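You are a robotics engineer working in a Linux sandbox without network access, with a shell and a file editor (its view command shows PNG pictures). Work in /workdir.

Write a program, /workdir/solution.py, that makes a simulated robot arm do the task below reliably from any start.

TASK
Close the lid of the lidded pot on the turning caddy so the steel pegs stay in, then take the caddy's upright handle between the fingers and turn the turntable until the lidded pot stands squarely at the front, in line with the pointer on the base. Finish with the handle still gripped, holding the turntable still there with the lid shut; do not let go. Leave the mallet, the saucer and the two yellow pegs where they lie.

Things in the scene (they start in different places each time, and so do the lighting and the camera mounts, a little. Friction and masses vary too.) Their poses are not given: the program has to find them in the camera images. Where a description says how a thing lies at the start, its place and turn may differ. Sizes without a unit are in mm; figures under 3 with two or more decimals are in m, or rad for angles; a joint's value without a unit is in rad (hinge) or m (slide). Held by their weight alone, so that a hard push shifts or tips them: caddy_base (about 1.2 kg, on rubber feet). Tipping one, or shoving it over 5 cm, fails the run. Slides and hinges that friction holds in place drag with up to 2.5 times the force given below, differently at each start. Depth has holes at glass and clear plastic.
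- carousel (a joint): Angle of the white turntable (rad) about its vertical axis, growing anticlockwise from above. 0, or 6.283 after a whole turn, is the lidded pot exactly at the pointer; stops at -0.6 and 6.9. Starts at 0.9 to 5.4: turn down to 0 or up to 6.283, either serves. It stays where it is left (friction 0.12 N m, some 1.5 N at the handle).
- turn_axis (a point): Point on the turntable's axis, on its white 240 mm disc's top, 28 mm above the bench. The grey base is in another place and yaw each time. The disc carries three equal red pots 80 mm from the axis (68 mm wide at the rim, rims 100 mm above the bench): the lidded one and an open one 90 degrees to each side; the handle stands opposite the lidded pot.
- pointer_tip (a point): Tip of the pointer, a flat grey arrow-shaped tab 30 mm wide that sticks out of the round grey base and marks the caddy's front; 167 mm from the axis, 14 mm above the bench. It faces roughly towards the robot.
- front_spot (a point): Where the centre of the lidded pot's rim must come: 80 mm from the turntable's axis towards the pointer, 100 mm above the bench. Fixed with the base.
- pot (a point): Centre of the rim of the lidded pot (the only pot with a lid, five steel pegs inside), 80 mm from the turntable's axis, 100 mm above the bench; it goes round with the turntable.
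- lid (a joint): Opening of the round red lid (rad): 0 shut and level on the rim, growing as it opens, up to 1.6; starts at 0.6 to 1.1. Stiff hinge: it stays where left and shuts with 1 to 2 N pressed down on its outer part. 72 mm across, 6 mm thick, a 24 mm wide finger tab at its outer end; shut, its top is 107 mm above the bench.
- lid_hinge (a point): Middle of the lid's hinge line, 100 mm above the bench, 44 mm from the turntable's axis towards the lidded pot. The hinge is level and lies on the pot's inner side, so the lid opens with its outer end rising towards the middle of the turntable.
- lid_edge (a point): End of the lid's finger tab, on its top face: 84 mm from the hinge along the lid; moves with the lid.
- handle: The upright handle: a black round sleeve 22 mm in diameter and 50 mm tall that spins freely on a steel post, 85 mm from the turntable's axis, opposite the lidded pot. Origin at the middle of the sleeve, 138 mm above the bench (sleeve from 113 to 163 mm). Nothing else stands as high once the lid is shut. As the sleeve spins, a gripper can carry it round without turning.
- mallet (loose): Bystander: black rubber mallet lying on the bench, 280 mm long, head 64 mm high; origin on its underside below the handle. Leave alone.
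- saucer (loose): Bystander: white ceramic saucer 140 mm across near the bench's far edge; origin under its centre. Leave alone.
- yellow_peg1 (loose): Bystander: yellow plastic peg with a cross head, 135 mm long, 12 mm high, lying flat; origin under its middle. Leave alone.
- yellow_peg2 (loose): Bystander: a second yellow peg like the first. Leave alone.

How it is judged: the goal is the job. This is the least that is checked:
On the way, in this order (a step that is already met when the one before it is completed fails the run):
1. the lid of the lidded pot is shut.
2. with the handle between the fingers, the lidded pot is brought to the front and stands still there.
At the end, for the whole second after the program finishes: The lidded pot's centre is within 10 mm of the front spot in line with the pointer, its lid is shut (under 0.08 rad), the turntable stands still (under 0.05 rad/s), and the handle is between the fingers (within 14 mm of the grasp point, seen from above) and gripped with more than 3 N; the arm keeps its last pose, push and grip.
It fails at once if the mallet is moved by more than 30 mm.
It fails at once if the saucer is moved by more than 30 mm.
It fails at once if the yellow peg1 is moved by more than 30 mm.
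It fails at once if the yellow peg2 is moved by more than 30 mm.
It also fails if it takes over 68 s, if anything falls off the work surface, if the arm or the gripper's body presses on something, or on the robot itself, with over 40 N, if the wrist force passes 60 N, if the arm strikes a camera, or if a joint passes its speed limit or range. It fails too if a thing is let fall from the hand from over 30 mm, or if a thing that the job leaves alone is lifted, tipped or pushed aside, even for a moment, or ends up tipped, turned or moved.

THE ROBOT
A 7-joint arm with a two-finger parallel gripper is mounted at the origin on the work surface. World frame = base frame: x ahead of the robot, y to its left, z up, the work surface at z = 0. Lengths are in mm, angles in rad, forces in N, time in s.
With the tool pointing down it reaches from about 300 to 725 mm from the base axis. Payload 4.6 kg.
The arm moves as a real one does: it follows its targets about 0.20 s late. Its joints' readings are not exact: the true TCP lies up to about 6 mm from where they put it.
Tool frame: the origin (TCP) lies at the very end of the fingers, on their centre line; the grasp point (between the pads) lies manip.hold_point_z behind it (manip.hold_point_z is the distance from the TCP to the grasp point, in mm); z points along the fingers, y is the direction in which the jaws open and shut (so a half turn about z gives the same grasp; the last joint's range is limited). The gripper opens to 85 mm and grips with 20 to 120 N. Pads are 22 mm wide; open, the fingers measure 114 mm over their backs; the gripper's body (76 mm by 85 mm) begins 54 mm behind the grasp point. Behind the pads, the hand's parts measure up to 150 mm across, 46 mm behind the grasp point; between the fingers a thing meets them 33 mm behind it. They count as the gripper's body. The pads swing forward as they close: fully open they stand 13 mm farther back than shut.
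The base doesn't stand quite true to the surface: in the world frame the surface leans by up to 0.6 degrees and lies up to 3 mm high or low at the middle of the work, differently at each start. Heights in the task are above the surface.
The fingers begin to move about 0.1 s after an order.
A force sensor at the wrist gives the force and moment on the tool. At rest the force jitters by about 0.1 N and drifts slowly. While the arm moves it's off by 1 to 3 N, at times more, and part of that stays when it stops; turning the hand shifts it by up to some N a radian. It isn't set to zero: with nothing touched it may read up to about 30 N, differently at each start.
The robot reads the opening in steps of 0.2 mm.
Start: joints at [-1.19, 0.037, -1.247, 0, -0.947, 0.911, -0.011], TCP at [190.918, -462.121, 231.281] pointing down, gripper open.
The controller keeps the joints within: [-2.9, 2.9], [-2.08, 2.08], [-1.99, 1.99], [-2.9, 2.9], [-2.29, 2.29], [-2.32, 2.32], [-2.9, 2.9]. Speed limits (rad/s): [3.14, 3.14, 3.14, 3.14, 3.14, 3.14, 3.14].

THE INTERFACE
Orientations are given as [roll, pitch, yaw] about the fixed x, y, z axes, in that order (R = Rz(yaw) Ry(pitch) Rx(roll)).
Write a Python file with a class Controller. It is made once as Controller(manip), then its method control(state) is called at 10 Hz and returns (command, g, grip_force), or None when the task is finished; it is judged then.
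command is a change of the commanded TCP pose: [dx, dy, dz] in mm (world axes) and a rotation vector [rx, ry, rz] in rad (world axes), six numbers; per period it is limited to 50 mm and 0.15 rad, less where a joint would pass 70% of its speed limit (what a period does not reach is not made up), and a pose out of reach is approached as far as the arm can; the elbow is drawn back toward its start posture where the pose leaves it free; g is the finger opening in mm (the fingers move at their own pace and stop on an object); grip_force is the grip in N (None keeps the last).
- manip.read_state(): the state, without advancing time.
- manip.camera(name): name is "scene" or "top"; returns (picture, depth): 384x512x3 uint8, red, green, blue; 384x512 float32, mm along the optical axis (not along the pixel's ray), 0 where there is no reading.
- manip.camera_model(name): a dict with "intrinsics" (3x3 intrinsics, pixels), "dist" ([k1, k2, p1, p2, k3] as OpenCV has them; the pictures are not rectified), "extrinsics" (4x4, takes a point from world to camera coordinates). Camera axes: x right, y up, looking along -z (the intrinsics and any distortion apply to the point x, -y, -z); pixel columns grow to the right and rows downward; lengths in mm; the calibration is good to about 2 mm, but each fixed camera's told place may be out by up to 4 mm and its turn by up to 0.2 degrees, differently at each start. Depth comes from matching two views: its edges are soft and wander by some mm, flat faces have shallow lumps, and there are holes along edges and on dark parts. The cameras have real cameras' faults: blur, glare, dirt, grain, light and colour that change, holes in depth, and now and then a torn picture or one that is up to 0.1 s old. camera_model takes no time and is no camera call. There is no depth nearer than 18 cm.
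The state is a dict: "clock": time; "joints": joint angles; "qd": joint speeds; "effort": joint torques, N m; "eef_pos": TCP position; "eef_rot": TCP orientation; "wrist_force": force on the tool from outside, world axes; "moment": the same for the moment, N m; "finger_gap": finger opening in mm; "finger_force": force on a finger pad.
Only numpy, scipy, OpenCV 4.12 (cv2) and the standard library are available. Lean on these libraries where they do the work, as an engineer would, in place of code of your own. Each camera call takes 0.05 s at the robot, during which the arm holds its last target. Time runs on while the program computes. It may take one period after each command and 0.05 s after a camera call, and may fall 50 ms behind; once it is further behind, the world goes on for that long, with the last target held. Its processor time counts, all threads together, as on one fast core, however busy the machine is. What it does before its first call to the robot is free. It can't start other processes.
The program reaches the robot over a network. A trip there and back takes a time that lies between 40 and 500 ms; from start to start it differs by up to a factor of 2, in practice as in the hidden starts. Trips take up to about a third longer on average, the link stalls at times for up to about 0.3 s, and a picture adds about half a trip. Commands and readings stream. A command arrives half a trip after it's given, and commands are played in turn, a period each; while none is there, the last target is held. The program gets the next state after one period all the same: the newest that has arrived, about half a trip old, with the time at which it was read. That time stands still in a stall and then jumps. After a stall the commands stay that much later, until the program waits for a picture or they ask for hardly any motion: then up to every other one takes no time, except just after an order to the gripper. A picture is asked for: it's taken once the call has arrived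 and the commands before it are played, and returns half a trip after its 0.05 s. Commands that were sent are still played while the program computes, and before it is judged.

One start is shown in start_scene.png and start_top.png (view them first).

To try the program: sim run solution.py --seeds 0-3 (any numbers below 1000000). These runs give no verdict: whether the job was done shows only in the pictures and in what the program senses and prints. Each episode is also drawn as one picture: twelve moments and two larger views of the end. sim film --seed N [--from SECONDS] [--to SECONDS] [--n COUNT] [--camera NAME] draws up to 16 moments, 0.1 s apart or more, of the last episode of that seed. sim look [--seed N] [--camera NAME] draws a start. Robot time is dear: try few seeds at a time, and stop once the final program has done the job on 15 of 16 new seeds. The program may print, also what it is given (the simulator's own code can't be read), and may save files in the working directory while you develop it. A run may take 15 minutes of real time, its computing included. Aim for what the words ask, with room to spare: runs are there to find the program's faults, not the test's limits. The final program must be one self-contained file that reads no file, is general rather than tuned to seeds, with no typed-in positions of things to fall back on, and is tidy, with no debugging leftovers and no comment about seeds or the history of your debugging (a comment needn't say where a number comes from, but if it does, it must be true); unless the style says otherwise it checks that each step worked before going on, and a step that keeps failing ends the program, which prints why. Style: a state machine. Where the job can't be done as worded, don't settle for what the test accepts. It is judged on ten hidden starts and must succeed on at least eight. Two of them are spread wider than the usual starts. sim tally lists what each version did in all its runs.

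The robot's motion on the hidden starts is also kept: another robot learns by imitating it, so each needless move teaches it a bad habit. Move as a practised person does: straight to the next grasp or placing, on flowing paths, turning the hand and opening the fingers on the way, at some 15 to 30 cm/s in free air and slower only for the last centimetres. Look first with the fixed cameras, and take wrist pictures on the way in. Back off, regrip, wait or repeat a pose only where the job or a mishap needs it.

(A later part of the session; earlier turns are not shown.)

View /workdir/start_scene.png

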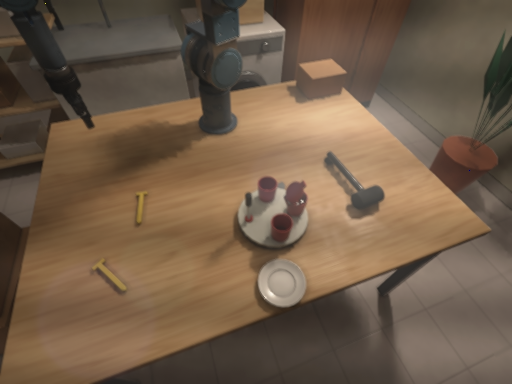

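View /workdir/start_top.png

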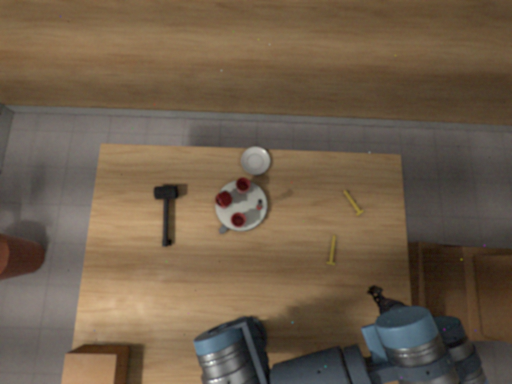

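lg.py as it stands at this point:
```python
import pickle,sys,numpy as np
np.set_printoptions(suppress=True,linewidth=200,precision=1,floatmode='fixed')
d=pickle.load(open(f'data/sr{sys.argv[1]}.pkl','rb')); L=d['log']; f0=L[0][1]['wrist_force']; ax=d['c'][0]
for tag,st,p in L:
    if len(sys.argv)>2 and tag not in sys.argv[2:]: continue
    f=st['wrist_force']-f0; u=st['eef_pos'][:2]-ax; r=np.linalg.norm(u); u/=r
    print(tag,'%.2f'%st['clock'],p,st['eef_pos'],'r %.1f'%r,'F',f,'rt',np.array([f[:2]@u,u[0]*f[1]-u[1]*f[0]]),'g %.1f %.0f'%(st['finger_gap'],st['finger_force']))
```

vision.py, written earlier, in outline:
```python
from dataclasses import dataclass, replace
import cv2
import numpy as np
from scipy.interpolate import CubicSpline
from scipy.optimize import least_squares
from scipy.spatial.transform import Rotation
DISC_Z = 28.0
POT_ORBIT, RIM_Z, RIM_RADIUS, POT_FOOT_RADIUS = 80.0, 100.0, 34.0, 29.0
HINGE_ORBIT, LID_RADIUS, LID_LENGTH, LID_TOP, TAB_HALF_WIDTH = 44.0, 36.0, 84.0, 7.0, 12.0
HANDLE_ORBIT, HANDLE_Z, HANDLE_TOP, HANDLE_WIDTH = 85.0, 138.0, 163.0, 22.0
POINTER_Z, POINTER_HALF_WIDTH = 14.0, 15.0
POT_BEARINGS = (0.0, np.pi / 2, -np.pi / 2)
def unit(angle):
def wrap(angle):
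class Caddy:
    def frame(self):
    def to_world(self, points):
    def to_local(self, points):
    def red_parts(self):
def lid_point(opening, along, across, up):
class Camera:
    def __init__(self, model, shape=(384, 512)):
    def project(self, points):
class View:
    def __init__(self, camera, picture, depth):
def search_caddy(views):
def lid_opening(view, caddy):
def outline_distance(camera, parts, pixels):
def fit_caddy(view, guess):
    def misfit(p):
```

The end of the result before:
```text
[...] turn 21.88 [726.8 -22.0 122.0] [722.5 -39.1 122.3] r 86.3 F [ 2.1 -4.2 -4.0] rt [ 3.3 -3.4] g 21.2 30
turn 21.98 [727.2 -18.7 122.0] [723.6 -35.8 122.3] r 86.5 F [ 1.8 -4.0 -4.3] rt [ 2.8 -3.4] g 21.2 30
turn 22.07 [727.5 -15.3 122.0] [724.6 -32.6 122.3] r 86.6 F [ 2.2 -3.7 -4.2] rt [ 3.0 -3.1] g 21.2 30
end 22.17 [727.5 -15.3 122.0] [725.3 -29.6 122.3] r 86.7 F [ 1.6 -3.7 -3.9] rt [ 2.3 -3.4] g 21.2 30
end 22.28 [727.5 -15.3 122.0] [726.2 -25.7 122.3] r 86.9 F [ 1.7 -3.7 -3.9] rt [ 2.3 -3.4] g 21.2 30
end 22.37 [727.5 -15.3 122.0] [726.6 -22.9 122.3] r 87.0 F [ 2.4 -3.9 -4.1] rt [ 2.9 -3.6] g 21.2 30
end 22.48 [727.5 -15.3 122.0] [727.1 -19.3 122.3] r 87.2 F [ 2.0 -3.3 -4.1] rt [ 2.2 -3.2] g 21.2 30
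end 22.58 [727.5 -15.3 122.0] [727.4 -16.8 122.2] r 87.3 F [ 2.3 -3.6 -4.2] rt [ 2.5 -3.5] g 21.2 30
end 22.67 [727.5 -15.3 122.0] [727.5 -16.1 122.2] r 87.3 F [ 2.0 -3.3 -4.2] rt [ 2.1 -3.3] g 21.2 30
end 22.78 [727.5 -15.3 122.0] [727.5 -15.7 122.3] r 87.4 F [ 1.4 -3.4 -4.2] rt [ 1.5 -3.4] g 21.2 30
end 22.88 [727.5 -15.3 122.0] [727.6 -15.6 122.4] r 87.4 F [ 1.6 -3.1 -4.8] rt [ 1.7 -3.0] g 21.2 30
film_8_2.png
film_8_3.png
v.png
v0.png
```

View /workdir/pics/film_8_2.png

```bash
cd /workdir; python3 lg.py 3 press stop | tail -14;  python3 lg.py 3 grip probe | awk 'NR%2==0'; python3 lg.py 3 turn end
cat > v4.py <<'E'
from vision import *
import pickle,sys
rows=[]
for k in sys.argv[1:]:
    d=pickle.load(open(f'data/sr{k}.pkl','rb'))
    for n,h in(('scene',70),('top',50)):
        c=Camera(d[n+'_model']); u,v=c.project(np.r_[d['c'][0],90.]).astype(int); S=400/(2*h); row=[]
        for (im,dep),at in zip(d[n],[a for a in d['at'] if a[0]==n]):
            im=cv2.resize(im[v-h:v+h,u-h:u+h,::-1],(400,400),interpolation=cv2.INTER_CUBIC)
            cv2.circle(im,tuple(((c.project(at[2]['eef_pos'])-[u-h,v-h]+.5)*S).astype(int).tolist()),2,(0,255,0),-1); row.append(im)
        rows.append(np.hstack(row))
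cv2.imwrite('pics/v.png',np.vstack(rows))
E
python3 v4.py 2 3
```

View /workdir/pics/v.png

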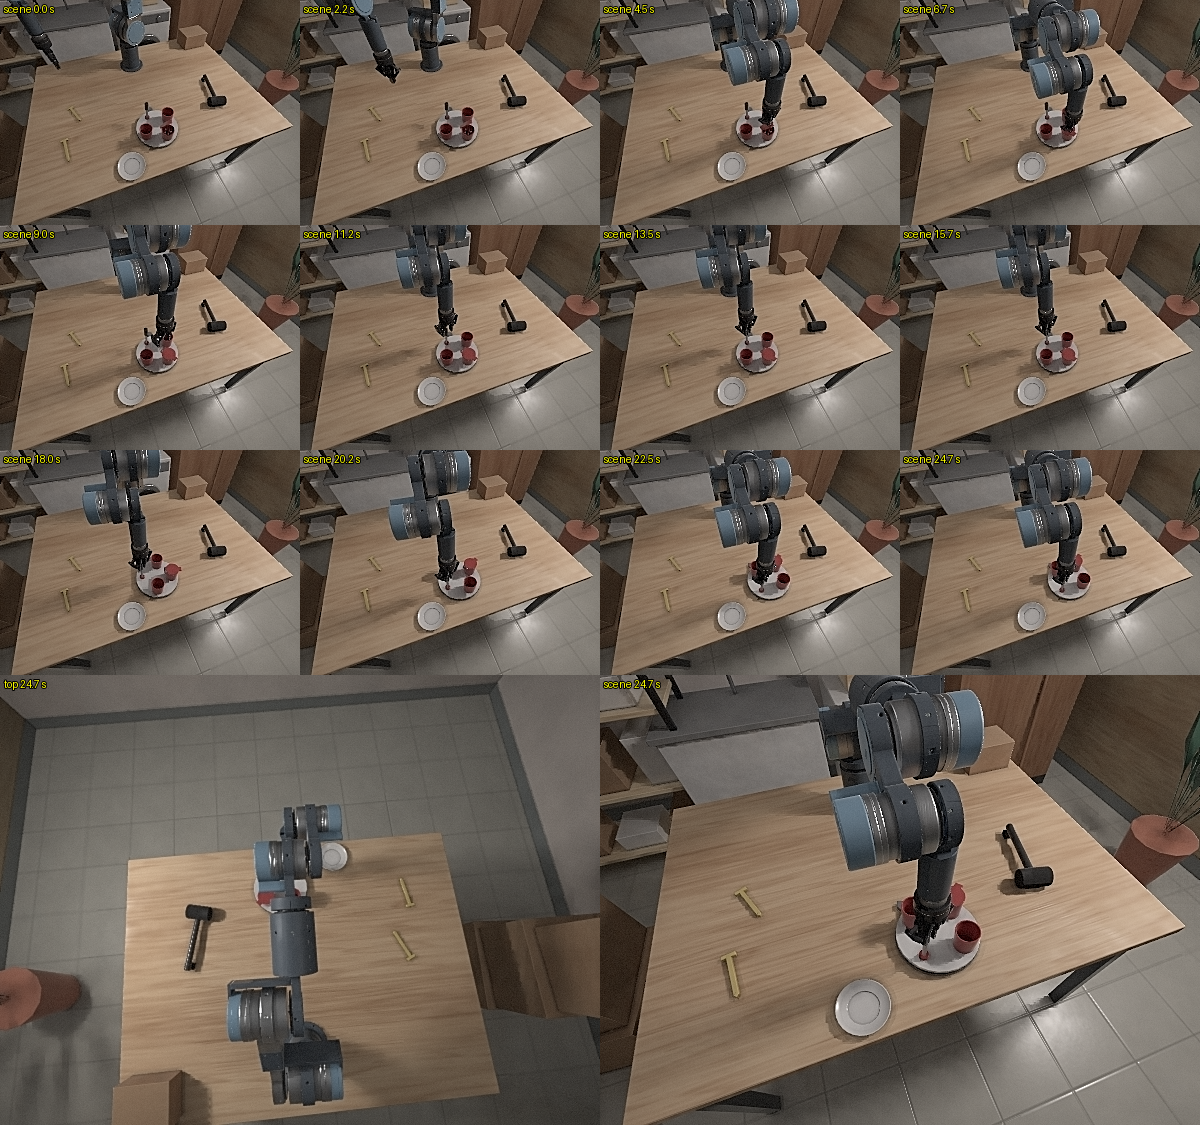

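```text
press 5.97 [ 542.1 -187.6  102.6] [ 542.1 -187.8  107.5] r 89.5 F [-1.3 -1.7  2.1] rt [ 2.1 -0.2] g -0.0 1
press 6.08 [ 542.1 -187.6  101.6] [ 542.1 -187.8  106.4] r 89.5 F [-1.7 -1.8  1.8] rt [ 2.5 -0.6] g -0.0 1
press 6.18 [ 542.1 -187.6  100.6] [ 542.1 -187.8  105.4] r 89.5 F [-1.4 -2.0  2.3] rt [ 2.4 -0.2] g -0.0 1
press 6.28 [ 542.1 -187.6   99.6] [ 542.1 -187.8  104.5] r 89.5 F [-1.7 -2.0  1.9] rt [ 2.5 -0.4] g -0.0 1
press 6.39 [ 542.1 -187.6   98.6] [ 542.1 -187.8  103.3] r 89.5 F [-1.6 -1.9  2.0] rt [ 2.4 -0.5] g -0.0 1
press 6.48 [ 542.1 -187.6   97.6] [ 542.1 -187.8  102.4] r 89.5 F [-1.8 -2.0  2.3] rt [ 2.7 -0.6] g -0.0 1
press 6.58 [ 542.1 -187.6   96.6] [ 542.1 -187.7  101.4] r 89.5 F [-1.8 -1.9  2.2] rt [ 2.6 -0.6] g -0.0 1
press 6.68 [ 542.1 -187.6   95.6] [ 542.1 -187.8  100.4] r 89.5 F [-2.3 -2.2  2.5] rt [ 3.0 -0.8] g -0.0 1
stop 6.78 [ 542.1 -187.6  100.0] [ 542.3 -187.9  100.0] r 89.6 F [-4.6 -3.1 14.6] rt [ 5.0 -2.4] g 0.0 7
stop 6.88 [ 542.1 -187.6  100.0] [ 542.7 -188.2   99.7] r 89.5 F [-5.8 -4.2 22.0] rt [ 6.6 -2.9] g 0.0 11
stop 6.98 [ 542.1 -187.6  100.0] [ 543.3 -188.5   99.5] r 89.5 F [-6.7 -4.9 30.8] rt [ 7.6 -3.4] g 0.0 16
stop 7.08 [ 542.1 -187.6  100.0] [ 543.6 -188.7   99.4] r 89.5 F [-6.9 -5.3 32.9] rt [ 8.0 -3.4] g 0.0 17
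stop 7.17 [ 542.1 -187.6  100.0] [ 543.7 -188.7   99.6] r 89.5 F [-6.0 -4.7 24.3] rt [ 7.1 -3.0] g 0.0 12
stop 7.28 [ 542.1 -187.6  100.0] [ 543.6 -188.6   99.9] r 89.5 F [-2.0 -3.4 14.9] rt [ 4.0 -0.0] g -0.0 8
grip 10.96 [630.8 -37.5 122.0] [631.0 -37.5 122.2] r 85.0 F [-0.9 -0.3 -0.1] rt [-0.7  0.6] g 60.0 0
grip 11.08 [630.8 -37.5 122.0] [630.9 -37.6 122.2] r 85.0 F [-0.5 -0.2 -0.4] rt [-0.5  0.3] g 60.0 0
grip 11.36 [630.8 -37.5 122.0] [630.9 -37.5 122.1] r 85.0 F [-3.9  1.9  2.7] rt [-0.4  4.4] g 24.3 2
grip 11.55 [630.8 -37.5 122.0] [631.1 -37.6 122.2] r 85.0 F [-0.9 -0.1  6.1] rt [-0.6  0.7] g 21.2 31
grip 11.73 [630.8 -37.5 122.0] [631.1 -37.6 122.2] r 85.0 F [-0.9  0.0  6.2] rt [-0.4  0.8] g 21.2 31
grip 11.96 [630.8 -37.5 122.0] [631.1 -37.6 122.2] r 85.0 F [-0.9  0.1  6.1] rt [-0.4  0.9] g 21.2 31
grip 12.16 [630.8 -37.5 122.0] [631.1 -37.6 122.2] r 85.0 F [-1.3 -0.0  6.1] rt [-0.7  1.1] g 21.2 31
probe 12.95 [631.3 -36.6 122.0] [631.1 -37.6 122.2] r 85.0 F [-0.8  0.3  7.7] rt [-0.2  0.8] g 21.2 31
probe 13.15 [631.3 -36.6 122.0] [631.1 -37.6 122.1] r 85.1 F [-2.3 -2.0  8.0] rt [-2.9  1.0] g 21.2 32
probe 13.34 [631.3 -36.6 122.0] [631.3 -37.6 122.1] r 85.2 F [-5.6 -3.8 10.2] rt [-6.2  2.9] g 21.2 32
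probe 13.54 [631.3 -36.6 122.0] [631.4 -37.6 122.1] r 85.2 F [-5.9 -4.2 10.0] rt [-6.6  2.9] g 21.2 32
probe 13.74 [630.3 -38.4 122.0] [631.4 -37.6 122.1] r 85.2 F [-5.5 -4.3 10.0] rt [-6.5  2.5] g 21.2 32
probe 13.95 [630.3 -38.4 122.0] [631.4 -37.6 122.1] r 85.2 F [-5.3 -4.2  9.8] rt [-6.3  2.4] g 21.2 32
probe 14.15 [630.3 -38.4 122.0] [631.3 -37.7 122.2] r 85.0 F [-1.3 -0.3  6.1] rt [-0.9  0.9] g 21.2 31
probe 14.35 [630.3 -38.4 122.0] [631.2 -37.8 122.2] r 85.0 F [0.5 2.2 5.8] rt [2.1 0.7] g 21.2 31
probe 14.54 [630.3 -38.4 122.0] [631.2 -37.8 122.2] r 84.9 F [0.6 2.7 5.5] rt [2.6 0.9] g 21.2 31
probe 14.75 [630.8 -37.5 122.0] [631.2 -37.8 122.2] r 84.9 F [0.8 2.9 5.6] rt [2.8 0.8] g 21.2 31
probe 14.95 [630.8 -37.5 122.0] [631.2 -37.8 122.2] r 85.0 F [0.8 2.9 6.0] rt [2.9 0.8] g 21.2 31
probe 15.15 [630.8 -37.5 122.0] [631.2 -37.8 122.2] r 85.0 F [1.0 3.2 7.8] rt [3.3 0.8] g 21.2 32
probe 15.35 [630.8 -37.5 122.0] [631.3 -37.8 122.2] r 84.9 F [-0.3  3.1  7.9] rt [2.5 1.9] g 21.2 32
turn 15.55 [633.8 -39.2 122.0] [631.3 -37.8 122.2] r 84.9 F [-0.6  3.2  8.0] rt [2.5 2.2] g 21.2 32
turn 15.65 [636.7 -41.1 122.0] [631.3 -37.8 122.2] r 85.0 F [-0.5  3.3  8.0] rt [2.6 2.1] g 21.2 32
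turn 15.73 [639.5 -43.0 122.0] [631.3 -37.8 122.2] r 85.0 F [-0.7  3.2  8.0] rt [2.3 2.3] g 21.2 32
turn 15.85 [642.1 -45.2 122.0] [631.5 -37.9 122.1] r 85.0 F [-2.9  0.3  9.3] rt [-1.2  2.7] g 21.2 32
turn 15.93 [644.7 -47.5 122.0] [632.1 -38.2 122.1] r 85.1 F [-4.3 -1.1 10.7] rt [-3.2  3.1] g 21.2 32
turn 16.05 [647.1 -50.0 122.0] [634.7 -40.0 122.1] r 85.0 F [-5.8 -3.2 10.7] rt [-5.9  3.1] g 21.2 32
turn 16.14 [649.4 -52.6 122.0] [637.0 -41.7 122.1] r 84.9 F [-6.8 -3.9 11.9] rt [-7.1  3.2] g 21.2 32
turn 16.23 [651.5 -55.3 122.0] [639.1 -43.4 122.1] r 84.7 F [-6.7 -4.4 12.6] rt [-7.6  2.6] g 21.2 32
turn 16.35 [653.6 -58.1 122.0] [642.3 -46.1 122.1] r 84.6 F [-7.4 -4.4 12.3] rt [-8.2  2.8] g 21.2 32
turn 16.43 [655.5 -61.0 122.0] [644.3 -48.1 122.1] r 84.5 F [-8.3 -4.0 13.0] rt [-8.5  3.5] g 21.2 32
turn 16.55 [657.3 -64.0 122.0] [647.1 -51.0 122.1] r 84.3 F [-7.6 -3.8 12.6] rt [-8.1  2.7] g 21.2 32
turn 16.66 [659.0 -67.0 122.0] [649.5 -53.8 122.1] r 84.0 F [-7.8 -3.3 13.0] rt [-8.0  2.9] g 21.2 32
turn 16.73 [660.6 -70.1 122.0] [651.1 -55.8 122.1] r 83.9 F [-7.4 -3.1 12.5] rt [-7.6  2.5] g 21.2 32
turn 16.84 [662.1 -73.2 122.0] [653.4 -58.8 122.1] r 83.8 F [-6.8 -1.7 12.2] rt [-6.4  2.9] g 21.2 32
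turn 16.95 [663.4 -76.4 122.0] [655.5 -62.0 122.1] r 83.6 F [-7.2 -1.2 12.7] rt [-6.6  3.2] g 21.2 32
turn 17.05 [664.7 -79.6 122.0] [657.3 -64.9 122.1] r 83.4 F [-6.7 -1.0 12.6] rt [-6.1  2.9] g 21.2 32
turn 17.12 [665.8 -82.9 122.0] [658.6 -67.2 122.1] r 83.3 F [-6.4 -1.3 12.0] rt [-6.1  2.3] g 21.2 32
turn 17.25 [666.8 -86.2 122.0] [660.5 -70.9 122.1] r 83.1 F [-6.4 -1.0 11.6] rt [-6.1  2.2] g 21.2 32
turn 17.35 [667.6 -89.6 122.0] [662.0 -74.1 122.1] r 82.9 F [-6.1 -0.6 11.9] rt [-5.8  2.2] g 21.2 32
turn 17.45 [668.3 -93.0 122.0] [663.3 -77.2 122.1] r 82.8 F [-6.2 -0.3 11.4] rt [-5.8  2.3] g 21.2 32
turn 17.55 [668.9 -96.4 122.0] [664.5 -80.5 122.1] r 82.6 F [-6.6 -0.1 11.7] rt [-6.1  2.3] g 21.2 32
turn 17.65 [669.3 -99.8 122.0] [665.5 -83.7 122.1] r 82.5 F [-5.9  0.1 11.6] rt [-5.6  2.0] g 21.2 32
turn 17.75 [ 669.6 -103.3  122.0] [666.5 -87.0 122.1] r 82.4 F [-5.9  0.2 11.8] rt [-5.6  1.9] g 21.2 32
turn 17.85 [ 669.8 -106.7  122.0] [667.3 -90.4 122.1] r 82.2 F [-6.7  1.5 12.0] rt [-6.1  3.1] g 21.2 32
turn 17.95 [ 669.8 -110.2  122.0] [667.9 -93.7 122.1] r 82.1 F [-6.6  1.1 11.6] rt [-6.2  2.4] g 21.2 32
turn 18.05 [ 669.7 -113.6  122.0] [668.4 -97.1 122.1] r 82.0 F [-6.5  1.1 11.5] rt [-6.2  2.1] g 21.2 32
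turn 18.15 [ 669.4 -117.1  122.0] [ 668.8 -100.5  122.0] r 81.9 F [-6.0  0.8 11.8] rt [-5.8  1.5] g 21.2 32
turn 18.25 [ 669.0 -120.5  122.0] [ 669.0 -103.9  122.0] r 81.8 F [-5.8  1.8 11.3] rt [-5.6  2.2] g 21.2 32
turn 18.35 [ 668.5 -123.9  122.0] [ 669.1 -107.4  122.0] r 81.6 F [-6.1  2.3 11.6] rt [-6.0  2.5] g 21.2 32
turn 18.44 [ 667.8 -127.3  122.0] [ 669.1 -110.5  122.0] r 81.5 F [-6.4  2.6 11.4] rt [-6.4  2.6] g 21.2 32
turn 18.55 [ 667.0 -130.7  122.0] [ 668.9 -114.3  122.0] r 81.4 F [-5.6  2.6 10.9] rt [-5.7  2.4] g 21.2 32
turn 18.63 [ 666.0 -134.0  122.0] [ 668.7 -117.1  122.0] r 81.4 F [-6.0  2.5 11.1] rt [-6.2  2.0] g 21.2 32
turn 18.75 [ 664.9 -137.3  122.0] [ 668.2 -121.1  122.0] r 81.3 F [-6.2  2.8 10.6] rt [-6.5  2.0] g 21.2 32
end 18.85 [ 664.9 -137.3  122.0] [ 667.6 -124.4  122.0] r 81.2 F [-6.3  2.8 10.3] rt [-6.7  1.7] g 21.2 32
end 18.95 [ 664.9 -137.3  122.0] [ 666.9 -127.8  122.0] r 81.1 F [-7.3  3.8  9.5] rt [-7.9  2.2] g 21.2 32
end 19.04 [ 664.9 -137.3  122.0] [ 666.2 -130.9  121.9] r 81.2 F [-8.8  4.3 10.8] rt [-9.6  2.0] g 21.2 32
end 19.13 [ 664.9 -137.3  122.0] [ 665.4 -133.7  121.9] r 81.1 F [-8.8  4.4  9.8] rt [-9.7  1.7] g 21.2 32
end 19.25 [ 664.9 -137.3  122.0] [ 664.7 -135.6  121.9] r 81.1 F [-8.6  4.3 10.0] rt [-9.5  1.4] g 21.2 32
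end 19.35 [ 664.9 -137.3  122.0] [ 664.5 -136.2  121.9] r 81.1 F [-8.7  4.5  9.9] rt [-9.7  1.5] g 21.2 32
end 19.46 [ 664.9 -137.3  122.0] [ 664.4 -136.4  121.9] r 81.0 F [-8.3  4.5  9.9] rt [-9.3  1.7] g 21.2 32
end 19.55 [ 664.9 -137.3  122.0] [ 664.4 -136.4  121.9] r 81.0 F [-8.0  4.5  9.8] rt [-9.0  1.7] g 21.2 32
```

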